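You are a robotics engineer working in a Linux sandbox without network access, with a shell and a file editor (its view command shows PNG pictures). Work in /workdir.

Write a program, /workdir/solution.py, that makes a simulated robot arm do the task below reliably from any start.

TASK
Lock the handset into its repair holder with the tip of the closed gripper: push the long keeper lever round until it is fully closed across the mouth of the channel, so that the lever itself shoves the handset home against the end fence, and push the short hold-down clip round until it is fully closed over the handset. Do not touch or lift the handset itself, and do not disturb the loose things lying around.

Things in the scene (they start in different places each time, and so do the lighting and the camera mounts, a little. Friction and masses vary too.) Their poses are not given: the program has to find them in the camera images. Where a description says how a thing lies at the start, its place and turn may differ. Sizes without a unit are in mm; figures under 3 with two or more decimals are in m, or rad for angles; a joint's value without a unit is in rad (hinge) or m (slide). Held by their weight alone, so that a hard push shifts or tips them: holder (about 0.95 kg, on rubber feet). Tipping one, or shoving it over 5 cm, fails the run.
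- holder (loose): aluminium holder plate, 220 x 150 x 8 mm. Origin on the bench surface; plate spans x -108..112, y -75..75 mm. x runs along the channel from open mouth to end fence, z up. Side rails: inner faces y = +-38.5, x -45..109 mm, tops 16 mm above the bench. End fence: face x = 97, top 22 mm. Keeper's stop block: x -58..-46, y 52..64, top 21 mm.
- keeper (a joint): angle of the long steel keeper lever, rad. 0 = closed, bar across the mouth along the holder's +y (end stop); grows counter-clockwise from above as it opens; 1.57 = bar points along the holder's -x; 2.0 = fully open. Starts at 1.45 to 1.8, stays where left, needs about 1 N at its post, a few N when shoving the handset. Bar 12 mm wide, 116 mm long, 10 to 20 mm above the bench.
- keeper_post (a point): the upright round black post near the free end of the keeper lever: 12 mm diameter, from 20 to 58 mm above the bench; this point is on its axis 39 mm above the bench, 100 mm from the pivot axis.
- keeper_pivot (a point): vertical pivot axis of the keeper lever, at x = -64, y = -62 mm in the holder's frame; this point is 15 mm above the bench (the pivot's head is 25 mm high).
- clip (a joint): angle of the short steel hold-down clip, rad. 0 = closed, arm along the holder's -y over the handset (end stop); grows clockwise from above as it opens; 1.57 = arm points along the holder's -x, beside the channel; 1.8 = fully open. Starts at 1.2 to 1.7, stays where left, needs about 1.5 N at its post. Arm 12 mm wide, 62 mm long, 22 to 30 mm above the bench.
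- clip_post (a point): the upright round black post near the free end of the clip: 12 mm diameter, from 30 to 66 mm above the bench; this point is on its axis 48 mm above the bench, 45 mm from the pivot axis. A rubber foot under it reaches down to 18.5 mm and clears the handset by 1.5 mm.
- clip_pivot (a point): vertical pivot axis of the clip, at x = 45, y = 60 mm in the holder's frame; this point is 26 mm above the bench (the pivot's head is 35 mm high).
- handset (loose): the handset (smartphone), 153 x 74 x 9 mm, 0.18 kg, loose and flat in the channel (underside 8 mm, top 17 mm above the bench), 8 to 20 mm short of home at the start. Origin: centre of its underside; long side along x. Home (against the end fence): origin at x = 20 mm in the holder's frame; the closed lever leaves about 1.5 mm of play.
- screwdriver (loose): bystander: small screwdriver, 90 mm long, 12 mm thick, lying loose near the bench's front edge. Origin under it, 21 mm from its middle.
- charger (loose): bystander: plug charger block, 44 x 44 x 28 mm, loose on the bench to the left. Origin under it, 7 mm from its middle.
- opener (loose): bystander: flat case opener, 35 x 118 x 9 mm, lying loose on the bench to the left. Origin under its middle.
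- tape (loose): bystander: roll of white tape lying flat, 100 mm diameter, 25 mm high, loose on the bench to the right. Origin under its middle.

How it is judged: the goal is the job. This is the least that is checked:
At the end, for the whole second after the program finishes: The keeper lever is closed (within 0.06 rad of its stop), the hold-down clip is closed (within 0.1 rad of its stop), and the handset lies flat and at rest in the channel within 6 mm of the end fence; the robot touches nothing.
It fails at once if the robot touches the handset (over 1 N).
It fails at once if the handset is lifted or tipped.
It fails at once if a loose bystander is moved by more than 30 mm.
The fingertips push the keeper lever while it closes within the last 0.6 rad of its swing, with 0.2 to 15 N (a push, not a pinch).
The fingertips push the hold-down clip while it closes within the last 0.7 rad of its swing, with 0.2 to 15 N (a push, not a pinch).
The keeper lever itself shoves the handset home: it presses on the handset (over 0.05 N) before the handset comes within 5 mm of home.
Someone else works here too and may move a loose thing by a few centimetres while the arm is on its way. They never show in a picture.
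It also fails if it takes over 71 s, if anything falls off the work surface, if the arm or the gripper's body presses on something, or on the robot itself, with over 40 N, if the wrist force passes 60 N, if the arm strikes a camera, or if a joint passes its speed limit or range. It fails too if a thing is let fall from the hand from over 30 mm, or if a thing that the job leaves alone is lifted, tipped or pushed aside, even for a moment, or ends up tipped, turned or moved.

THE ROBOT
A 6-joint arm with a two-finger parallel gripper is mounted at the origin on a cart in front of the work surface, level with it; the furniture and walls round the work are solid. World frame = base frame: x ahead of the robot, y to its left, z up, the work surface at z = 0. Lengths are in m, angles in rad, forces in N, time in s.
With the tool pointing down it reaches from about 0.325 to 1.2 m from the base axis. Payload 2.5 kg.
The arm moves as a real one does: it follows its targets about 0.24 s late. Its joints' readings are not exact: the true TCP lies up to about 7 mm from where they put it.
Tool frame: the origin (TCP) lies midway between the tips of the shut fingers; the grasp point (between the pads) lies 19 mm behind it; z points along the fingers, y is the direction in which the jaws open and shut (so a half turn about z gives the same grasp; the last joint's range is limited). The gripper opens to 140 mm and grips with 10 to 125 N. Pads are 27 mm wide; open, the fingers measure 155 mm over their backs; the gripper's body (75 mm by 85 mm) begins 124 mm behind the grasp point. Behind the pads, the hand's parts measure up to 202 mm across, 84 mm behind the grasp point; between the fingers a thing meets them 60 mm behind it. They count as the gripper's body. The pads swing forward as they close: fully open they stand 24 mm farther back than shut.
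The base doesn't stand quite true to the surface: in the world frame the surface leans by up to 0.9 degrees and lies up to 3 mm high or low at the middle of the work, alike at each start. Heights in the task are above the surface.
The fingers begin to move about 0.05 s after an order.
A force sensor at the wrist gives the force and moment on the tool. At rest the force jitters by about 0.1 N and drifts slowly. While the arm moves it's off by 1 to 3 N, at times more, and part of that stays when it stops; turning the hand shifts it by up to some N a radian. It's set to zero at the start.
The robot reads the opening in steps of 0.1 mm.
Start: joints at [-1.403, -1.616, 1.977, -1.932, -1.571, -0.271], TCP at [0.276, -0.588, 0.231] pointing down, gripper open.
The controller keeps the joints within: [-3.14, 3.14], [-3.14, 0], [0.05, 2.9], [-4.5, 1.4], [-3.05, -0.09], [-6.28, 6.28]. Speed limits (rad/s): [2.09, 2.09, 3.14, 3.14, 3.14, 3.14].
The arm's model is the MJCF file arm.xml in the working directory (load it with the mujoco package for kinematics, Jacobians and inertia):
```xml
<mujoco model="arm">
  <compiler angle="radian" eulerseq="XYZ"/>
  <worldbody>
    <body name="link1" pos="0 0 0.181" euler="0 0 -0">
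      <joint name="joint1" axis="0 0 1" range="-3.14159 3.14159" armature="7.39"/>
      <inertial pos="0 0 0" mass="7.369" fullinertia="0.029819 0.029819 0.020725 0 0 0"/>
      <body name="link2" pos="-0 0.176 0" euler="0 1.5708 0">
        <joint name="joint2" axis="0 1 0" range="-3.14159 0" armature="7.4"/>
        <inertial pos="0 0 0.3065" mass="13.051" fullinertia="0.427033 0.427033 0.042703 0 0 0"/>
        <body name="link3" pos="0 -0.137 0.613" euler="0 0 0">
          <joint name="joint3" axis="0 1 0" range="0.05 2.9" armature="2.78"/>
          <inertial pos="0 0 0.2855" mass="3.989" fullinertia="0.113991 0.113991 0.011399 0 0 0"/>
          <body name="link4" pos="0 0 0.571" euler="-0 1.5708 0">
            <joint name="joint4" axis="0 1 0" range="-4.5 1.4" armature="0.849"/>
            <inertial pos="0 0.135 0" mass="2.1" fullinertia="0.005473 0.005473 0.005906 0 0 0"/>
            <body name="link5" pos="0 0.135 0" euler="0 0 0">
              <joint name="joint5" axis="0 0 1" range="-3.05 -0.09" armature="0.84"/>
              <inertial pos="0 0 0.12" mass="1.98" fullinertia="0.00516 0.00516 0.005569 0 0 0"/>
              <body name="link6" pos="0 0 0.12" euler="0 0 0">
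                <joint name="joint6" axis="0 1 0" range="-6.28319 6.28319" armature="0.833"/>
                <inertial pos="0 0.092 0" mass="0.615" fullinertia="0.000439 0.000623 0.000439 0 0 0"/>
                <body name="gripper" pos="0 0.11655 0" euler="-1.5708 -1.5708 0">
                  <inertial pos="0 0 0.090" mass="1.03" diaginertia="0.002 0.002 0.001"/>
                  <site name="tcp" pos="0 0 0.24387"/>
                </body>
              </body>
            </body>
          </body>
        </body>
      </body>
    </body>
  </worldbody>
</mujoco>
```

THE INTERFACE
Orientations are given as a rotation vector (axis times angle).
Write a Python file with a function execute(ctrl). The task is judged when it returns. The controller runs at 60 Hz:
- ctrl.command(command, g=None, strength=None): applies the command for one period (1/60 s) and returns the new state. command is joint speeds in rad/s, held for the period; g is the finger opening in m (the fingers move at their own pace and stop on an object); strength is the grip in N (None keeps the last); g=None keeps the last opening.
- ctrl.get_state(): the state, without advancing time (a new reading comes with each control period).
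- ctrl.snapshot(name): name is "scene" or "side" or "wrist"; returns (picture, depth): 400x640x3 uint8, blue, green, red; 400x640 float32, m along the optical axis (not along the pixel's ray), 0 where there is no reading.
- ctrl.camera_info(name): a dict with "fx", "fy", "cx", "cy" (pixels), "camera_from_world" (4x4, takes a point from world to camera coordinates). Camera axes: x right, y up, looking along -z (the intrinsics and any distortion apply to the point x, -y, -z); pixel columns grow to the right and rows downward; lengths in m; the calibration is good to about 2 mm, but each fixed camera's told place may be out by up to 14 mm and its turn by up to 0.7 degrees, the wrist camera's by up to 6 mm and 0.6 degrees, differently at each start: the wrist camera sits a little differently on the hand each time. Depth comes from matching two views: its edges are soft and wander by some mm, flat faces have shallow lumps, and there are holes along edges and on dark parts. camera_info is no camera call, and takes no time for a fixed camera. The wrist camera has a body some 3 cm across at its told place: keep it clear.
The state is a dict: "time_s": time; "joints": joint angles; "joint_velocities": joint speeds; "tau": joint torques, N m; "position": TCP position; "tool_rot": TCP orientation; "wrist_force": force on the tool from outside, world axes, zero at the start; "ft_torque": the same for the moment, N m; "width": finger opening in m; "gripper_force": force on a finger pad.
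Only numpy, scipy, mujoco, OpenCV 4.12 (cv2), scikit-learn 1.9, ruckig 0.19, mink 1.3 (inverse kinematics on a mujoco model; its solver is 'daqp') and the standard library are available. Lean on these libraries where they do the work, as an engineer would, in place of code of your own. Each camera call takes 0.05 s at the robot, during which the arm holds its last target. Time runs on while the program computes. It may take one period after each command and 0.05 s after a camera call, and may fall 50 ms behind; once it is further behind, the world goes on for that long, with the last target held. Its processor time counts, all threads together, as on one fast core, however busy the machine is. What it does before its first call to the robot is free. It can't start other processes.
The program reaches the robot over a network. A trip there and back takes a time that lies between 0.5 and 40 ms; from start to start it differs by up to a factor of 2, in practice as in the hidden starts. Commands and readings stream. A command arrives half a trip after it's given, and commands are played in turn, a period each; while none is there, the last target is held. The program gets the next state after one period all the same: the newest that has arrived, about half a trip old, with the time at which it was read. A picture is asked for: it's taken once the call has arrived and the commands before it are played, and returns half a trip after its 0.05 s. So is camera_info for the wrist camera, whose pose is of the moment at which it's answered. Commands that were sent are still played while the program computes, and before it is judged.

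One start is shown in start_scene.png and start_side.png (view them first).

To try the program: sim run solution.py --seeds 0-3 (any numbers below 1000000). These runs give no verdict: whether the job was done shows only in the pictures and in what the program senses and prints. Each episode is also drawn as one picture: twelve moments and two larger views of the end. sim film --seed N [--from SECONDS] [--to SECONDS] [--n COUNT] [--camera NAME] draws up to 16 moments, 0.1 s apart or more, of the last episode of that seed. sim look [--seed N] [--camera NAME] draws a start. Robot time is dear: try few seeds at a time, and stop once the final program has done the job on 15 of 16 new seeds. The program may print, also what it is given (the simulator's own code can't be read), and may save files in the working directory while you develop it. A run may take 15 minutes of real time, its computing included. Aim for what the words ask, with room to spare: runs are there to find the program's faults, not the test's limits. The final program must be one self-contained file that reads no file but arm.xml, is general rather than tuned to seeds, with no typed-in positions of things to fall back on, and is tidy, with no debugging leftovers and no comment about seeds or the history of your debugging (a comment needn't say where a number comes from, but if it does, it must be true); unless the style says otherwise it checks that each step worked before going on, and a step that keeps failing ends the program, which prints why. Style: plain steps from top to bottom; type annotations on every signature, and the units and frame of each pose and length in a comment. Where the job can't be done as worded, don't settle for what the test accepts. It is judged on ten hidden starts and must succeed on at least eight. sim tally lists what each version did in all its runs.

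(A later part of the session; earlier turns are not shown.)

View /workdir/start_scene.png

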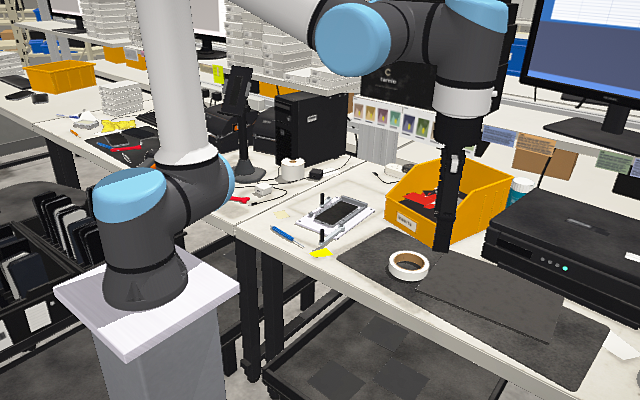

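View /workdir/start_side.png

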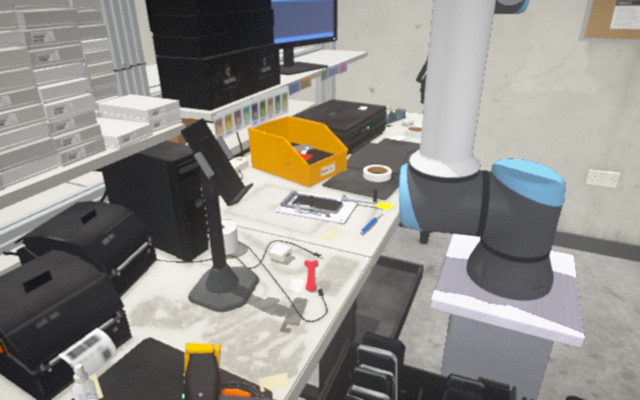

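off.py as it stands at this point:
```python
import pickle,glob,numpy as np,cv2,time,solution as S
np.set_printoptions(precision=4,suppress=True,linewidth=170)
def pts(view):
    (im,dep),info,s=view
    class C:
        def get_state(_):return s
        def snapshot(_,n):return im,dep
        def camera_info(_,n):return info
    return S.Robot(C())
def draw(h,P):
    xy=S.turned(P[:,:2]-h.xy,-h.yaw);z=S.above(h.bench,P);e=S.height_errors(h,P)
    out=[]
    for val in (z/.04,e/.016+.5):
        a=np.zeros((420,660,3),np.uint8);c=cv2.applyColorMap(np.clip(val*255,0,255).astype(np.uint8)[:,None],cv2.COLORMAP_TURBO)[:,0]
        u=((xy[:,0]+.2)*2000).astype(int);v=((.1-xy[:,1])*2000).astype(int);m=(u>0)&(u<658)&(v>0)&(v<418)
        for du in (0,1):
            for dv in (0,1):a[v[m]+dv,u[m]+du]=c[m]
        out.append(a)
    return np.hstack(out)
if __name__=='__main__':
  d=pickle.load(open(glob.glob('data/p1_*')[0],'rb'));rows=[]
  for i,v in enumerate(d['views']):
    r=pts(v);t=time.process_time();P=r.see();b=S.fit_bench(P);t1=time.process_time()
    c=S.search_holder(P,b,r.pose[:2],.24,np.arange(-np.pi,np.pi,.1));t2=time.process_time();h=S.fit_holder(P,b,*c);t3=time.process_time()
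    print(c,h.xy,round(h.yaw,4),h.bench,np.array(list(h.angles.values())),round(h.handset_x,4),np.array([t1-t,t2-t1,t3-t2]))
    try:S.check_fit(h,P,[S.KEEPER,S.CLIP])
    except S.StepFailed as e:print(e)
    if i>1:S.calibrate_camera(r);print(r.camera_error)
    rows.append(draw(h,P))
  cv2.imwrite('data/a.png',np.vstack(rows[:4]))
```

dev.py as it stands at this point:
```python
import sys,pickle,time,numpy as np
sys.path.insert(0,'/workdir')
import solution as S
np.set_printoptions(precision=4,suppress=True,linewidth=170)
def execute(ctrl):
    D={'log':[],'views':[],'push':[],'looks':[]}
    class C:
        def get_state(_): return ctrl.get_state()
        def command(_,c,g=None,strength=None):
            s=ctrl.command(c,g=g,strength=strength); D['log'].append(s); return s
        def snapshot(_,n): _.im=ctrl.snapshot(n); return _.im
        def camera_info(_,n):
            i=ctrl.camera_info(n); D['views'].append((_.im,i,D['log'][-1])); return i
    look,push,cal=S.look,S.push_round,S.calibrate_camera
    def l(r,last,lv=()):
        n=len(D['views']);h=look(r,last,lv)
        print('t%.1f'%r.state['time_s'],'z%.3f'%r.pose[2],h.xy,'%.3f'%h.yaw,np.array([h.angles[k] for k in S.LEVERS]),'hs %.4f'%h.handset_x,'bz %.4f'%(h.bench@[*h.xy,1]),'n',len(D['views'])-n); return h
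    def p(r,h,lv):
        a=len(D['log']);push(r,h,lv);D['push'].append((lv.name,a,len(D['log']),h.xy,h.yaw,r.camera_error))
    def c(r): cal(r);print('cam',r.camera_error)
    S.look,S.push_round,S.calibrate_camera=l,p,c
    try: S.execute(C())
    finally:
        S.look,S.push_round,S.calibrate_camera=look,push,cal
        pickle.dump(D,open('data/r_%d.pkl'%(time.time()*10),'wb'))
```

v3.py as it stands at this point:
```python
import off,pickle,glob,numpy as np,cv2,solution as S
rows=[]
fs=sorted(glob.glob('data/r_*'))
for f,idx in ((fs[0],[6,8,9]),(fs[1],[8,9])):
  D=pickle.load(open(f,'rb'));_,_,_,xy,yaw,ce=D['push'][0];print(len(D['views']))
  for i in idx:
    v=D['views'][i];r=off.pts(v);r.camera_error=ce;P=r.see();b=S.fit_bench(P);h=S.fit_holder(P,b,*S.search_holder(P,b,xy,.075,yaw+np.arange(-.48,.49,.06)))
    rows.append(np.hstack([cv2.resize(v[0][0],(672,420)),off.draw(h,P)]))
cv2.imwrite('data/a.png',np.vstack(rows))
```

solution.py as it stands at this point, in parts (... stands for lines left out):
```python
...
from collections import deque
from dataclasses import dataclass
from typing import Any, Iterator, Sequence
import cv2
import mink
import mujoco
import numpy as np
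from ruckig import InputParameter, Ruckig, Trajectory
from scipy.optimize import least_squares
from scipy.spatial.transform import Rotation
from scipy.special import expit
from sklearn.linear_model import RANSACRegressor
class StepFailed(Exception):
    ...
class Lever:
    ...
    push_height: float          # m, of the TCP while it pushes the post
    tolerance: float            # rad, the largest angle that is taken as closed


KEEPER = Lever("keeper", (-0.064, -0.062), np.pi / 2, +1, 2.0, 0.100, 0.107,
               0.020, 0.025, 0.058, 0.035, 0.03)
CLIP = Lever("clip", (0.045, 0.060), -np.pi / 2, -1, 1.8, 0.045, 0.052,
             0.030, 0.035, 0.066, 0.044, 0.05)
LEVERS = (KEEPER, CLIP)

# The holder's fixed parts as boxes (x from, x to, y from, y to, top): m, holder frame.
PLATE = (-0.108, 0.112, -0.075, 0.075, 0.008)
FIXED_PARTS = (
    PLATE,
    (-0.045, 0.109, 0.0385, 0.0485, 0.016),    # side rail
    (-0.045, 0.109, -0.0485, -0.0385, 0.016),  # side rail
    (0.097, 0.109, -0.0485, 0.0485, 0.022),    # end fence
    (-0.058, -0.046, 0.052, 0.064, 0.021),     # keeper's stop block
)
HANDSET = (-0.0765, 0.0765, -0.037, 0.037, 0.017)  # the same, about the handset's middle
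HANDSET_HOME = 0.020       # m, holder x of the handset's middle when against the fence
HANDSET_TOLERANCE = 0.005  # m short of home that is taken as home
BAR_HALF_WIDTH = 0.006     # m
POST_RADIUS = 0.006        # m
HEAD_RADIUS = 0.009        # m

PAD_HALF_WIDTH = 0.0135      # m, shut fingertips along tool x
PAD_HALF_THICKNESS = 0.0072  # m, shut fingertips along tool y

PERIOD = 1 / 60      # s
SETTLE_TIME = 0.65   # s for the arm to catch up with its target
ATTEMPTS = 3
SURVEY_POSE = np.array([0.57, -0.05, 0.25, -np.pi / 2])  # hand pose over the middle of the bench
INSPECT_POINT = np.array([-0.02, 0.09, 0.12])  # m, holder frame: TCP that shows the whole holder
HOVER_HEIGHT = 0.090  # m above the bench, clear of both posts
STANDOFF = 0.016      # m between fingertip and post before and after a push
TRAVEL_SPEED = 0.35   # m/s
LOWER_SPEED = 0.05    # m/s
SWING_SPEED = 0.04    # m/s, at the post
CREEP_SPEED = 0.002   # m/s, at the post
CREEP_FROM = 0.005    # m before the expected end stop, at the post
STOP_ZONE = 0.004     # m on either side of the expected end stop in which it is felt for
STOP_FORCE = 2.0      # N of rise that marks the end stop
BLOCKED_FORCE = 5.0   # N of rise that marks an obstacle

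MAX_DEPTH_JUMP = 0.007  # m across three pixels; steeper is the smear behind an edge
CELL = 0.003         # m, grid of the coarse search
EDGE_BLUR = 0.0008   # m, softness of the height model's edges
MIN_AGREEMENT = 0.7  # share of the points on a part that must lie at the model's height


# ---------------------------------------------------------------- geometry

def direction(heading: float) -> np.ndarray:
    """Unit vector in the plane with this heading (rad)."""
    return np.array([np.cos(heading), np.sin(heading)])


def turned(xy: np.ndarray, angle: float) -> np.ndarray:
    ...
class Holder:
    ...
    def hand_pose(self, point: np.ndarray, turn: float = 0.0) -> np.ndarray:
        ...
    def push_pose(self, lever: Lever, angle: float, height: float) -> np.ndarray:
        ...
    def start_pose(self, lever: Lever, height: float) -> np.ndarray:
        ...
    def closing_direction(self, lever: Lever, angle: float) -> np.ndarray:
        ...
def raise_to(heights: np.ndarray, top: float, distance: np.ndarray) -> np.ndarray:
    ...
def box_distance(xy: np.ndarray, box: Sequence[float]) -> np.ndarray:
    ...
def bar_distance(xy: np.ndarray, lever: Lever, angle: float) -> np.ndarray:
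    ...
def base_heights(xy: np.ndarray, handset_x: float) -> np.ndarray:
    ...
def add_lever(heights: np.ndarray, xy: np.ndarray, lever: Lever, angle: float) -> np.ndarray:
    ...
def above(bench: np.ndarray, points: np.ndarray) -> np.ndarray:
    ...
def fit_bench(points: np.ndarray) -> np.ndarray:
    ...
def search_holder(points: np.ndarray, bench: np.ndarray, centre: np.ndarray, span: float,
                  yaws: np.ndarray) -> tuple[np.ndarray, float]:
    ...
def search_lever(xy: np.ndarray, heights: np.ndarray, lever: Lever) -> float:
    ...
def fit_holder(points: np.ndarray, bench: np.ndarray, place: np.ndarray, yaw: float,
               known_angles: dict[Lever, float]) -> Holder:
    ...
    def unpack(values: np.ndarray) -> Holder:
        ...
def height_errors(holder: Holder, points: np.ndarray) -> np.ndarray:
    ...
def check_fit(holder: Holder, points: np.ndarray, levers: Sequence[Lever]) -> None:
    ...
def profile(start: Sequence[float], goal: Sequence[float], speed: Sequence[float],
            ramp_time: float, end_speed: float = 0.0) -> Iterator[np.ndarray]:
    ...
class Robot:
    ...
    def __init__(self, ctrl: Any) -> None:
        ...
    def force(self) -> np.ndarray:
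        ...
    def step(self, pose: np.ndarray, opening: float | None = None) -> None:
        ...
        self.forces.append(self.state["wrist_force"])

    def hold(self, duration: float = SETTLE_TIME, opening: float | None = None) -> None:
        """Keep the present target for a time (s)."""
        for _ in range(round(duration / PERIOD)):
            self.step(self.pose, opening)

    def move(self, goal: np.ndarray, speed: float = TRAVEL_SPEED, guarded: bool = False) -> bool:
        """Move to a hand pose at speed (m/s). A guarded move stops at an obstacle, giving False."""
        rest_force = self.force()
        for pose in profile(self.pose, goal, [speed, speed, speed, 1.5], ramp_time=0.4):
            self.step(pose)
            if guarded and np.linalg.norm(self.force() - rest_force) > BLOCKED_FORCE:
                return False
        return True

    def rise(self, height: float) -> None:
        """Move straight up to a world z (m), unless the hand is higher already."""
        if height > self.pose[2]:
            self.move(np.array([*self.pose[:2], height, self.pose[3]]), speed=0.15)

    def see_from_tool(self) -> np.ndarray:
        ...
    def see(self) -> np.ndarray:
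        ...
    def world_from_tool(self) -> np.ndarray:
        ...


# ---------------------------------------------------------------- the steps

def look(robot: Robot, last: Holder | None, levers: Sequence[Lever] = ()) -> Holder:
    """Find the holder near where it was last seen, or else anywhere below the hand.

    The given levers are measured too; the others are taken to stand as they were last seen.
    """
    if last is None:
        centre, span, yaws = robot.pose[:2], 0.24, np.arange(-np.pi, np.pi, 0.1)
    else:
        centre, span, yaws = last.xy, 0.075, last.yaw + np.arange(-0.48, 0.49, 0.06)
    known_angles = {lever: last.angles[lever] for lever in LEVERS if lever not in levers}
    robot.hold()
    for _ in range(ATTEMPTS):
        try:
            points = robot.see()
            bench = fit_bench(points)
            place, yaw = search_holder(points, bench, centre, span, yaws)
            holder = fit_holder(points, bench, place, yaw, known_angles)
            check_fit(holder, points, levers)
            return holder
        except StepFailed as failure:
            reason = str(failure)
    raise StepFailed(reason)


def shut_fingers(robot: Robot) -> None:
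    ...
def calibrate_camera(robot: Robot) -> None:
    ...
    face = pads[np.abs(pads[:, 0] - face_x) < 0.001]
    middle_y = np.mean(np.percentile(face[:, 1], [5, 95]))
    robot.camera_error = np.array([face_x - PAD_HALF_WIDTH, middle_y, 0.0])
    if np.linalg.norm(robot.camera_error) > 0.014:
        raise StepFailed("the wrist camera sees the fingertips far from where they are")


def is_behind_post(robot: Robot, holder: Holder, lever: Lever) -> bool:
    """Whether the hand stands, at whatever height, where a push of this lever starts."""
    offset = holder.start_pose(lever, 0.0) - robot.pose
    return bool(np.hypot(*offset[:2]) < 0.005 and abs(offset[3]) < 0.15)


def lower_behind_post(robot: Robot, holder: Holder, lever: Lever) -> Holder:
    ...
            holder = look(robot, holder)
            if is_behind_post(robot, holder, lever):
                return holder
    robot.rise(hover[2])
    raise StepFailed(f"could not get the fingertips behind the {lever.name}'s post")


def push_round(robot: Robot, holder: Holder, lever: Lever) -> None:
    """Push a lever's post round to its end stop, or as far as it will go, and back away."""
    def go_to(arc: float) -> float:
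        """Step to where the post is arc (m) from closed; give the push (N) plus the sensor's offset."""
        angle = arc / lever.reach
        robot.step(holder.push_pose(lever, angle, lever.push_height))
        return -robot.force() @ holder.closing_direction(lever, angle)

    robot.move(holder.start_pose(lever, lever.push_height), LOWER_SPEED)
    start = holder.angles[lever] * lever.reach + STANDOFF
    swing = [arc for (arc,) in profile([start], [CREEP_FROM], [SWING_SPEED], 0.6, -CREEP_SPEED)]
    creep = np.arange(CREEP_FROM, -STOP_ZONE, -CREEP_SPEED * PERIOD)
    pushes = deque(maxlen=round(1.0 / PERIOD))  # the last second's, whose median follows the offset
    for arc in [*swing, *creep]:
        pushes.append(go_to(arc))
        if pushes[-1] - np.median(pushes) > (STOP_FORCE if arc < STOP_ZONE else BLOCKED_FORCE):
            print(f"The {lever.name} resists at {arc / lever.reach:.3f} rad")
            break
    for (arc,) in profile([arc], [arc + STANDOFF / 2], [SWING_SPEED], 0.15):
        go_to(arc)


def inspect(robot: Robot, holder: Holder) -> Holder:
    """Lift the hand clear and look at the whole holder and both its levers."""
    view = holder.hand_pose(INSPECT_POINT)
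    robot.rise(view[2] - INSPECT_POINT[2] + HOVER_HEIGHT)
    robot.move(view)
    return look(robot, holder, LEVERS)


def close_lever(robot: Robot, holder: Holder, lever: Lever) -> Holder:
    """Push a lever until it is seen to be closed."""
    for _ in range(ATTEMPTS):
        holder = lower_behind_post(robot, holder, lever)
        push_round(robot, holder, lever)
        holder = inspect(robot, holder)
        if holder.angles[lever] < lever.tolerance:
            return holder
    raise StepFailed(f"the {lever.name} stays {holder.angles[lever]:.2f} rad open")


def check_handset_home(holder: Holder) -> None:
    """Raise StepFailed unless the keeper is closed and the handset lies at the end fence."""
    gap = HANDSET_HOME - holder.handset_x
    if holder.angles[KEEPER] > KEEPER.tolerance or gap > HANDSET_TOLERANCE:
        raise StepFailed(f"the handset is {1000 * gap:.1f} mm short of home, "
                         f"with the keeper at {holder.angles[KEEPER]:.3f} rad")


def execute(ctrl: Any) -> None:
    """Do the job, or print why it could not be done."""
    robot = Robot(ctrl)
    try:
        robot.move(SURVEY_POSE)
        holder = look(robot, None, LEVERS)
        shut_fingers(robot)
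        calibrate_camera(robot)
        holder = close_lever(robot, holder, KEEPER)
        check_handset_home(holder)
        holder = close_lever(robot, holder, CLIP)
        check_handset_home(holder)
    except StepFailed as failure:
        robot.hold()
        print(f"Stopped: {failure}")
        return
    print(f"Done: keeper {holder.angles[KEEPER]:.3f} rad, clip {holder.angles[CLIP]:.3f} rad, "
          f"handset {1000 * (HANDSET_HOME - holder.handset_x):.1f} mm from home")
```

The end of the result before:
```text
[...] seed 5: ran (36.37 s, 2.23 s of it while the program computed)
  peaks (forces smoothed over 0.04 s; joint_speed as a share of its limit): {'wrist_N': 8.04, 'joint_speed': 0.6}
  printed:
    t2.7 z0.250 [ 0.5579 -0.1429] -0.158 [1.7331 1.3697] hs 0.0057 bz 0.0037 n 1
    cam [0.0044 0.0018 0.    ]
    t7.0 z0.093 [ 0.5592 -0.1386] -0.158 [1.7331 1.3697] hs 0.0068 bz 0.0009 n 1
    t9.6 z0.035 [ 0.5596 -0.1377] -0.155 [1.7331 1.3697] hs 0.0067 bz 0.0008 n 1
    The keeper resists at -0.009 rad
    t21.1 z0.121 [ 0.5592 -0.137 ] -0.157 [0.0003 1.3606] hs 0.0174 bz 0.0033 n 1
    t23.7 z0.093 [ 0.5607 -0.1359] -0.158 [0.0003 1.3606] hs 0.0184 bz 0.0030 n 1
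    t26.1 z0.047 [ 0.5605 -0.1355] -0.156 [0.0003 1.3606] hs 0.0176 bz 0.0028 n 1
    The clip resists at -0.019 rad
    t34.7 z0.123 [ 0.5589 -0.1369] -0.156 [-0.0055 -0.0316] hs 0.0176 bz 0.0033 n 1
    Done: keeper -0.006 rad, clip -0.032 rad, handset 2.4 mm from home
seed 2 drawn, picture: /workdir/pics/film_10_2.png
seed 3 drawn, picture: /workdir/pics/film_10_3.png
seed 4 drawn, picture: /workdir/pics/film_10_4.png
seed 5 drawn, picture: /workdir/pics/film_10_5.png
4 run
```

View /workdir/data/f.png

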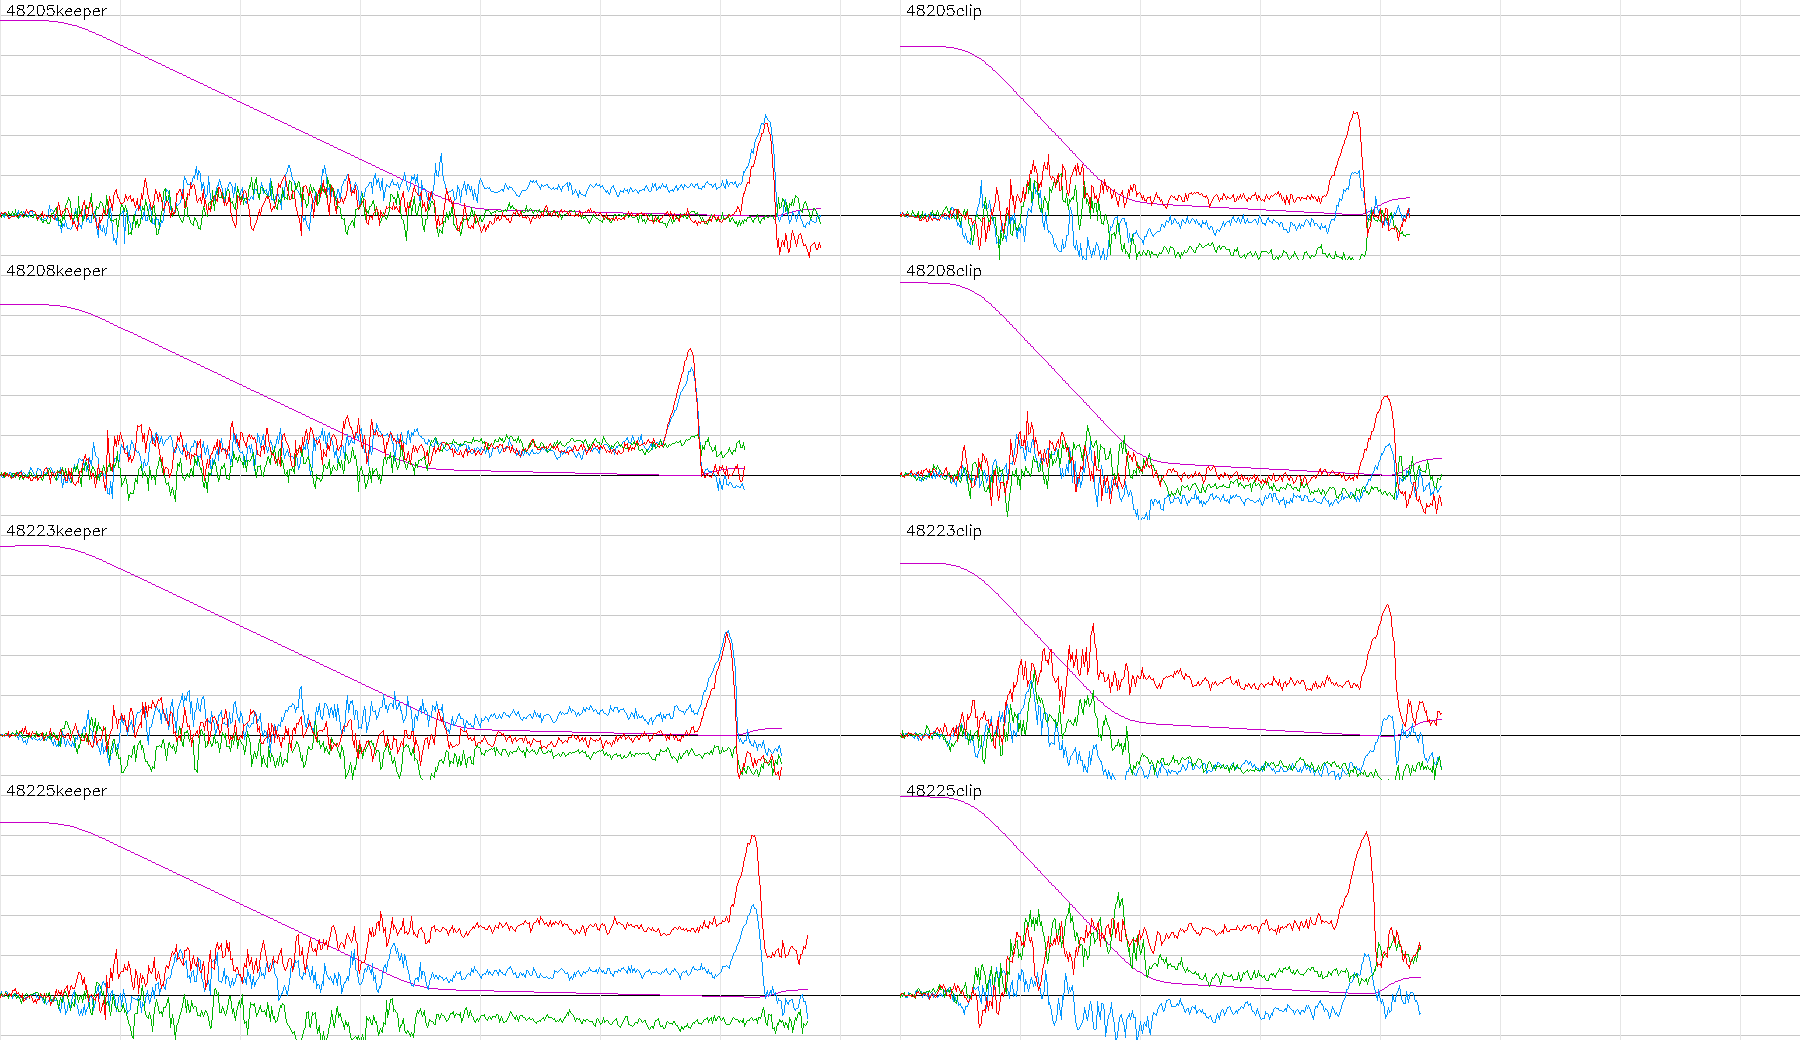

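```bash
cd /workdir; python3 - <<'E'
s=open('solution.py').read()
def rep(a,b):
    global s
    assert a in s,a
    s=s.replace(a,b)
rep("0.044, 0.05)","0.044, 0.06)")
a=s.index("def is_behind_post");b=s.index("def push_round")
c=s.index("def inspect(");d=s.index("def close_lever")
insp=s[c:d]
s=s[:a]+insp+'''def confirm_behind_post(robot: Robot, holder: Holder, lever: Lever) -> Holder:
    """Look again, and raise StepFailed unless the hand is at or over where this push starts."""
    holder = look(robot, holder)
    offset = holder.start_pose(lever, 0.0) - robot.pose
    if np.hypot(*offset[:2]) > PLACE_TOLERANCE or abs(offset[3]) > TURN_TOLERANCE:
        raise StepFailed("the holder has moved")
    return holder


def lower_behind_post(robot: Robot, holder: Holder, lever: Lever) -> Holder:
    """Bring the fingertips down behind a lever's post, starting afresh if the holder is moved."""
    for _ in range(ATTEMPTS):
        try:
            robot.move(holder.start_pose(lever, HOVER_HEIGHT))
            holder = confirm_behind_post(robot, holder, lever)
            robot.move(holder.start_pose(lever, lever.push_height), LOWER_SPEED, guarded=True)
            return confirm_behind_post(robot, holder, lever)
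        except StepFailed as failure:
            print(f"Approaching the {lever.name}: {failure}")
            holder = inspect(robot, holder)
    raise StepFailed(f"could not get the fingertips behind the {lever.name}'s post")


'''+s[b:c]+s[d:]
rep('''guarded: bool = False) -> bool:
        """Move to a hand pose at speed (m/s). A guarded move stops at an obstacle, giving False."""''','''guarded: bool = False) -> None:
        """Move to a hand pose at speed (m/s). A guarded move raises StepFailed at an obstacle."""''')
rep('''                return False
        return True
''','''                raise StepFailed("the hand met an obstacle")
''')
rep("LOWER_SPEED = 0.05 ","LOWER_SPEED = 0.04 ")
# constants, regrouped and aligned
a=s.index("PERIOD = 1 / 60");b=s.index("# ---------------------------------------------------------------- geometry")
s=s[:a]+'''SURVEY_POSE = np.array([0.57, -0.05, 0.25, -np.pi / 2])  # hand pose that overlooks the bench
INSPECT_POINT = np.array([-0.02, 0.09, 0.12])  # m, holder frame: TCP that shows the whole holder

ATTEMPTS = 3
PERIOD = 1 / 60          # s
SETTLE_TIME = 0.65       # s for the arm to catch up with its target
HOVER_HEIGHT = 0.090     # m above the bench, clear of both posts
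STANDOFF = 0.016         # m between fingertip and post before a push
PLACE_TOLERANCE = 0.010  # m that the hand may be off a push's start
TURN_TOLERANCE = 0.15    # rad, likewise
TRAVEL_SPEED = 0.35      # m/s
RISE_SPEED = 0.15        # m/s
LOWER_SPEED = 0.04       # m/s
TURN_SPEED = 1.5         # rad/s
SWING_SPEED = 0.04       # m/s, at the post
CREEP_SPEED = 0.002      # m/s, at the post
CREEP_FROM = 0.005       # m before the expected end stop, at the post
STOP_ZONE = 0.004        # m on either side of the expected end stop in which it is felt for
STOP_FORCE = 2.0         # N of rise that marks the end stop
BLOCKED_FORCE = 5.0      # N of change that marks an obstacle

MAX_DEPTH_JUMP = 0.007  # m across three pixels; steeper is the smear behind an edge
CELL = 0.003            # m, grid of the coarse search
EDGE_BLUR = 0.0008      # m, softness of the height model's edges
MIN_AGREEMENT = 0.7     # share of the points on a part that must lie at the model's height


'''+s[b:]
rep("[speed, speed, speed, 1.5]","[speed, speed, speed, TURN_SPEED]");rep("speed=0.15)","RISE_SPEED)")
open('solution.py','w').write(s)

s=open('dev.py').read()
s=s.replace("        print('t%.1f'","""        D['looks'].append(0)
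        fake={1:([-.04,.025],.2),4:([-.012,-.03],-.1),8:([.03,.03],-.15)}.get(len(D['looks']))
        print('t%.1f'""").replace("len(D['views'])-n); return h","""len(D['views'])-n)
        if fake and FAKE: h.xy=h.xy+fake[0];h.yaw+=fake[1];print('  faked')
        return h""").replace("def execute","FAKE=True\ndef execute")
s=s.replace("    try: S.execute(C())","    D['a']=[ctrl.snapshot(n)[0] for n in ('scene','side')]\n    try:\n        S.execute(C());D['b']=[ctrl.snapshot(n)[0] for n in ('scene','side')]")
open('dev.py','w').write(s)
E
sim run dev.py --seeds 6-8
cat > agree.py <<'E'
import off,pickle,glob,numpy as np,solution as S
for f in sorted(glob.glob('data/r_*')):
  D=pickle.load(open(f,'rb'));_,_,_,xy,yaw,ce=D['push'][0];o=[]
  for i in (0,len(D['views'])-1):
    r=off.pts(D['views'][i]);r.camera_error=ce;P=r.see();b=S.fit_bench(P);h=S.fit_holder(P,b,*S.search_holder(P,b,xy,.075,yaw+np.arange(-.48,.49,.06)),{})
    q=S.turned(P[:,:2]-h.xy,-h.yaw)
    for m in [S.box_distance(q,S.PLATE)<0]+[S.bar_distance(q,l,h.angles[l])<-.002 for l in S.LEVERS]:
        o.append('%d/%.2f'%(m.sum(),(abs(S.height_errors(h,P[m]))<.004).mean()))
  print(o)
E
python3 agree.py
```

```text
seed 6: ran (13.6 s, 1.79 s of it while the program computed)
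  peaks (forces smoothed over 0.04 s; joint_speed as a share of its limit): {'wrist_N': 1.53, 'joint_speed': 0.6}
  printed:
    t2.8 z0.250 [ 0.5275 -0.1551] 0.024 [1.792  1.3504] hs 0.0049 bz 0.0099 n 1
      faked
    cam [-0.0001  0.0019  0.    ]
    t7.3 z0.098 [ 0.5264 -0.1546] 0.026 [1.792  1.3504] hs 0.0062 bz 0.0064 n 1
    Approaching the keeper: the holder has moved
    Stopped: the keeper is not recognised in the wrist camera's picture
seed 7: ran (52.41 s, 3.69 s of it while the program computed)
  peaks (forces smoothed over 0.04 s; joint_speed as a share of its limit): {'wrist_N': 6.77, 'joint_speed': 0.58}
  printed:
    t2.8 z0.250 [ 0.6465 -0.0957] -0.014 [1.5881 1.2164] hs 0.0009 bz 0.0074 n 1
      faked
    cam [-0.0001 -0.0007  0.    ]
    t7.2 z0.096 [ 0.6438 -0.0965] -0.014 [1.5881 1.2164] hs 0.0013 bz 0.0044 n 1
    Approaching the keeper: the holder has moved
    t10.0 z0.128 [ 0.6465 -0.0955] -0.014 [1.5864 1.1919] hs 0.0011 bz 0.0073 n 1
    t12.5 z0.096 [ 0.6439 -0.0969] -0.015 [1.5864 1.1919] hs 0.0013 bz 0.0047 n 1
      faked
    Approaching the keeper: the holder has moved
    t15.4 z0.128 [ 0.6463 -0.0958] -0.013 [1.5831 1.2154] hs 0.0009 bz 0.0073 n 1
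    t18.1 z0.096 [ 0.6439 -0.0967] -0.014 [1.5831 1.2154] hs 0.0014 bz 0.0047 n 1
    t20.9 z0.040 [ 0.6443 -0.0957] -0.012 [1.5831 1.2154] hs 0.0013 bz 0.0045 n 1
    The keeper resists at -0.026 rad
    t32.7 z0.124 [ 0.6463 -0.0954] -0.012 [-0.0006  1.1934] hs 0.0172 bz 0.0073 n 1
      faked
    t35.4 z0.098 [ 0.6479 -0.0962] -0.013 [-0.0006  1.1934] hs 0.0178 bz 0.0074 n 1
    Approaching the clip: the holder has moved
    t37.9 z0.129 [ 0.647  -0.0955] -0.012 [0.0019 1.2023] hs 0.0172 bz 0.0073 n 1
    t40.3 z0.098 [ 0.6479 -0.0958] -0.013 [0.0019 1.2023] hs 0.0180 bz 0.0075 n 1
    t43.0 z0.052 [ 0.6475 -0.0957] -0.014 [0.0019 1.2023] hs 0.0181 bz 0.0073 n 1
    The clip resists at 0.008 rad
    t50.6 z0.128 [ 0.6464 -0.0957] -0.012 [-0.0045 -0.0148] hs 0.0176 bz 0.0073 n 1
    Done: keeper -0.005 rad, clip -0.015 rad, handset 2.4 mm from home
seed 8: ran (52.67 s, 3.57 s of it while the program computed)
  peaks (forces smoothed over 0.04 s; joint_speed as a share of its limit): {'wrist_N': 7.55, 'joint_speed': 0.6}
  printed:
    t2.8 z0.250 [ 0.5659 -0.1   ] -0.087 [1.6254 1.2685] hs 0.0037 bz 0.0060 n 1
      faked
    cam [-0.0016 -0.0016  0.    ]
    t7.0 z0.095 [ 0.5658 -0.1026] -0.083 [1.6254 1.2685] hs 0.0042 bz 0.0038 n 1
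    Approaching the keeper: the holder has moved
    t9.9 z0.126 [ 0.5649 -0.1013] -0.085 [1.6247 1.2445] hs 0.0040 bz 0.0063 n 1
    t12.5 z0.096 [ 0.5653 -0.103 ] -0.086 [1.6247 1.2445] hs 0.0041 bz 0.0038 n 1
      faked
    Approaching the keeper: the holder has moved
    t15.3 z0.127 [ 0.5651 -0.1007] -0.083 [1.6167 1.2543] hs 0.0034 bz 0.0062 n 1
    t17.9 z0.096 [ 0.5655 -0.1029] -0.082 [1.6167 1.2543] hs 0.0040 bz 0.0037 n 1
    t20.8 z0.039 [ 0.5655 -0.1018] -0.083 [1.6167 1.2543] hs 0.0044 bz 0.0037 n 1
    The keeper resists at -0.012 rad
    t32.1 z0.124 [ 0.5649 -0.1004] -0.083 [0.0011 1.2531] hs 0.0173 bz 0.0062 n 1
      faked
    t34.9 z0.097 [ 0.5672 -0.0989] -0.086 [0.0011 1.2531] hs 0.0182 bz 0.0059 n 1
    Approaching the clip: the holder has moved
    t37.5 z0.127 [ 0.5651 -0.0998] -0.084 [0.0018 1.2287] hs 0.0173 bz 0.0064 n 1
    t39.9 z0.097 [ 0.567 -0.099] -0.083 [0.0018 1.2287] hs 0.0183 bz 0.0059 n 1
    t42.5 z0.051 [ 0.5667 -0.0988] -0.082 [0.0018 1.2287] hs 0.0180 bz 0.0059 n 1
    The clip resists at -0.019 rad
    t50.9 z0.127 [ 0.5649 -0.1005] -0.086 [ 0.0087 -0.0145] hs 0.0172 bz 0.0063 n 1
    Done: keeper 0.009 rad, clip -0.014 rad, handset 2.8 mm from home
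seed 6 drawn, picture: /workdir/pics/film_13_6.png
seed 7 drawn, picture: /workdir/pics/film_13_7.png
seed 8 drawn, picture: /workdir/pics/film_13_8.png
3 run
['20102/0.99', '669/0.91', '216/0.98', '39460/0.98', '1104/0.98', '470/0.96']
['16877/0.99', '524/0.95', '152/0.99', '37787/0.98', '1122/0.97', '462/1.00']
['19658/0.99', '635/0.90', '205/0.99', '39524/0.99', '1140/0.99', '486/0.98']
['19355/0.99', '589/0.97', '180/0.99', '39439/0.98', '1084/0.99', '485/0.97']
Traceback (most recent call last):
  File "/workdir/agree.py", line 3, in <module>
    D=pickle.load(open(f,'rb'));_,_,_,xy,yaw,ce=D['push'][0];o=[]
                                                ~~~~~~~~~^^^
IndexError: list index out of range
```

```bash
cd /workdir; python3 - <<'E'
s=open('solution.py').read()
def rep(a,b):
    global s
    assert a in s,a
    s=s.replace(a,b)
rep("[0.57, -0.05, 0.25,","[0.57, -0.08, 0.25,");rep("[-0.02, 0.09, 0.12]","[-0.03, 0.07, 0.15]")
rep('''np.arange(-np.pi, np.pi, 0.1)
''','''np.arange(-np.pi, np.pi, 0.1)
        known_angles = {}
''')
rep("    known_angles = {lever: last","        known_angles = {lever: last")
rep("The given levers are measured too; the others are taken to stand as they were last seen.","The given levers must be seen and are measured; the others keep their last angles, if any.")
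rep('''look(robot, None, LEVERS)
        shut_fingers(robot)
        calibrate_camera(robot)
''','''look(robot, None)
        shut_fingers(robot)
        calibrate_camera(robot)
        holder = inspect(robot, holder)
''')
open('solution.py','w').write(s)
E
sed -i 's/fake={.*}\.get/fake={2:([-.04,.025],.2),6:([-.012,-.03],-.1)}.get/' dev.py
rm data/r_*; sim run dev.py --seeds 6; sed -i 's/FAKE=True/FAKE=False/' dev.py; sim run dev.py --seeds 9-11
sed -i 's/for i in (0,len/for i in (4,len/' agree.py; python3 agree.py
cat > diff.py <<'E'
import pickle,glob,numpy as np,cv2
rows=[]
for f in sorted(glob.glob('data/r_*')):
    D=pickle.load(open(f,'rb'));c=lambda i:cv2.resize(i[150:310,190:450],None,fx=2,fy=2)
    a,b=D['a'][0],D['b'][0];rows.append(np.hstack([c(a),c(b),c(cv2.absdiff(a,b)),cv2.resize(D['views'][4][0][0],(512,320))]))
cv2.imwrite('data/a.png',np.vstack(rows))
E
python3 diff.py
```

View /workdir/data/a.png

```text
seed 6: ran (53.93 s, 3.44 s of it while the program computed)
  peaks (forces smoothed over 0.04 s; joint_speed as a share of its limit): {'wrist_N': 6.57, 'joint_speed': 0.58}
  printed:
    t2.7 z0.250 [ 0.5273 -0.1552] 0.024 [1.7934 1.3583] hs 0.0051 bz 0.0098 n 1
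    cam [-0.      0.0018  0.    ]
    t6.1 z0.160 [ 0.5283 -0.1546] 0.023 [1.795  1.3284] hs 0.0058 bz 0.0096 n 1
      faked
    t8.9 z0.098 [ 0.5263 -0.1547] 0.025 [1.795  1.3284] hs 0.0062 bz 0.0064 n 1
    Approaching the keeper: the holder has moved
    t11.9 z0.159 [ 0.5282 -0.1546] 0.024 [1.7915 1.3341] hs 0.0061 bz 0.0098 n 1
    t14.6 z0.098 [ 0.5265 -0.1549] 0.025 [1.7915 1.3341] hs 0.0057 bz 0.0067 n 1
    t17.4 z0.042 [ 0.5266 -0.1545] 0.025 [1.7915 1.3341] hs 0.0060 bz 0.0064 n 1
      faked
    Approaching the keeper: the holder has moved
    t21.0 z0.157 [ 0.5282 -0.1547] 0.024 [1.7865 1.3446] hs 0.0062 bz 0.0097 n 1
    t23.8 z0.098 [ 0.5265 -0.1549] 0.027 [1.7865 1.3446] hs 0.0056 bz 0.0067 n 1
    t26.6 z0.042 [ 0.5268 -0.1544] 0.029 [1.7865 1.3446] hs 0.0059 bz 0.0064 n 1
    The keeper resists at -0.024 rad
    t38.8 z0.157 [ 0.5281 -0.1546] 0.023 [-0.0017  1.3417] hs 0.0173 bz 0.0097 n 1
    t41.4 z0.100 [ 0.5296 -0.1541] 0.025 [-0.0017  1.3417] hs 0.0183 bz 0.0099 n 1
    t44.0 z0.054 [ 0.5294 -0.1535] 0.025 [-0.0017  1.3417] hs 0.0184 bz 0.0097 n 1
    The clip resists at -0.003 rad
    t52.1 z0.159 [ 0.5283 -0.1546] 0.023 [-0.0082 -0.0049] hs 0.0178 bz 0.0097 n 1
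    Done: keeper -0.008 rad, clip -0.005 rad, handset 2.2 mm from home
seed 6 drawn, picture: /workdir/pics/film_14_6.png
1 run
seed 9: ran (38.01 s, 2.48 s of it while the program computed)
  peaks (forces smoothed over 0.04 s; joint_speed as a share of its limit): {'wrist_N': 6.1, 'joint_speed': 0.56}
  printed:
    t2.7 z0.250 [ 0.5919 -0.1316] 0.273 [1.4719 1.4336] hs 0.0092 bz 0.0067 n 1
    cam [0.0004 0.0027 0.    ]
    t6.1 z0.156 [ 0.5952 -0.1302] 0.275 [1.465  1.4423] hs 0.0090 bz 0.0067 n 1
    t8.6 z0.096 [ 0.5959 -0.1286] 0.276 [1.465  1.4423] hs 0.0098 bz 0.0052 n 1
    t11.5 z0.039 [ 0.5957 -0.1281] 0.274 [1.465  1.4423] hs 0.0095 bz 0.0051 n 1
    The keeper resists at -0.007 rad
    t22.2 z0.155 [ 0.5951 -0.1302] 0.277 [-0.0048  1.4519] hs 0.0176 bz 0.0069 n 1
    t24.9 z0.096 [ 0.5953 -0.1267] 0.277 [-0.0048  1.4519] hs 0.0178 bz 0.0063 n 1
    t27.5 z0.051 [ 0.5958 -0.1267] 0.273 [-0.0048  1.4519] hs 0.0185 bz 0.0063 n 1
    The clip resists at -0.016 rad
    t36.1 z0.157 [ 0.595  -0.1302] 0.273 [-0.0049 -0.0163] hs 0.0174 bz 0.0069 n 1
    Done: keeper -0.005 rad, clip -0.016 rad, handset 2.6 mm from home
seed 10: ran (38.8 s, 2.5 s of it while the program computed)
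  peaks (forces smoothed over 0.04 s; joint_speed as a share of its limit): {'wrist_N': 7.83, 'joint_speed': 0.58}
  printed:
    t2.7 z0.250 [ 0.5767 -0.0678] -0.068 [1.5952 1.7261] hs 0.0067 bz 0.0012 n 1
    cam [-0.0034 -0.0038  0.    ]
    t6.0 z0.151 [ 0.5732 -0.0704] -0.070 [1.61   1.7288] hs 0.0066 bz 0.0021 n 1
    t8.7 z0.090 [ 0.5714 -0.0697] -0.072 [1.61   1.7288] hs 0.0071 bz 0.0005 n 1
    t11.5 z0.034 [ 0.5715 -0.0693] -0.072 [1.61   1.7288] hs 0.0071 bz 0.0005 n 1
    The keeper resists at -0.017 rad
    t22.9 z0.151 [ 0.5732 -0.0703] -0.068 [-0.0004  1.6794] hs 0.0183 bz 0.0022 n 1
    t25.8 z0.093 [ 0.5736 -0.0692] -0.068 [-0.0004  1.6794] hs 0.0171 bz 0.0026 n 1
    t28.5 z0.047 [ 0.5734 -0.0689] -0.068 [-0.0004  1.6794] hs 0.0182 bz 0.0027 n 1
    The clip resists at -0.007 rad
    t37.0 z0.152 [ 0.5735 -0.0705] -0.069 [ 0.0039 -0.0244] hs 0.0179 bz 0.0022 n 1
    Done: keeper 0.004 rad, clip -0.024 rad, handset 2.1 mm from home
seed 11: ran (38.36 s, 2.35 s of it while the program computed)
  peaks (forces smoothed over 0.04 s; joint_speed as a share of its limit): {'wrist_N': 7.37, 'joint_speed': 0.57}
  printed:
    t2.7 z0.250 [ 0.5717 -0.1055] -0.002 [1.6923 1.3404] hs 0.0010 bz 0.0036 n 1
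    cam [-0.0045  0.0025  0.    ]
    t6.0 z0.154 [ 0.5754 -0.1093] -0.003 [1.6952 1.3167] hs 0.0014 bz 0.0034 n 1
    t8.7 z0.093 [ 0.5763 -0.1108] -0.005 [1.6952 1.3167] hs 0.0020 bz 0.0009 n 1
    t11.6 z0.036 [ 0.5763 -0.1098] -0.005 [1.6952 1.3167] hs 0.0020 bz 0.0007 n 1
    The keeper resists at -0.014 rad
    t23.2 z0.150 [ 0.5753 -0.109 ] 0.000 [0.0017 1.283 ] hs 0.0174 bz 0.0035 n 1
    t25.8 z0.094 [ 0.578  -0.1072] -0.005 [0.0017 1.283 ] hs 0.0176 bz 0.0031 n 1
    t28.4 z0.048 [ 0.5779 -0.1072] -0.001 [0.0017 1.283 ] hs 0.0180 bz 0.0030 n 1
    The clip resists at -0.008 rad
    t36.5 z0.154 [ 0.5753 -0.1091] -0.001 [-0.0017 -0.0235] hs 0.0179 bz 0.0036 n 1
    Done: keeper -0.002 rad, clip -0.024 rad, handset 2.1 mm from home
seed 9 drawn, picture: /workdir/pics/film_17_9.png
seed 10 drawn, picture: /workdir/pics/film_17_10.png
seed 11 drawn, picture: /workdir/pics/film_17_11.png
3 run
['30486/0.98', '1167/0.92', '308/0.97', '30503/0.98', '895/0.97', '336/0.98']
['30750/0.99', '1125/0.89', '307/0.97', '30586/0.98', '867/0.97', '347/0.97']
['31798/0.98', '1084/0.88', '308/0.95', '31822/0.99', '891/0.97', '349/0.98']
['31484/0.99', '1119/0.87', '302/0.98', '30852/0.99', '888/0.97', '326/0.98']
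```

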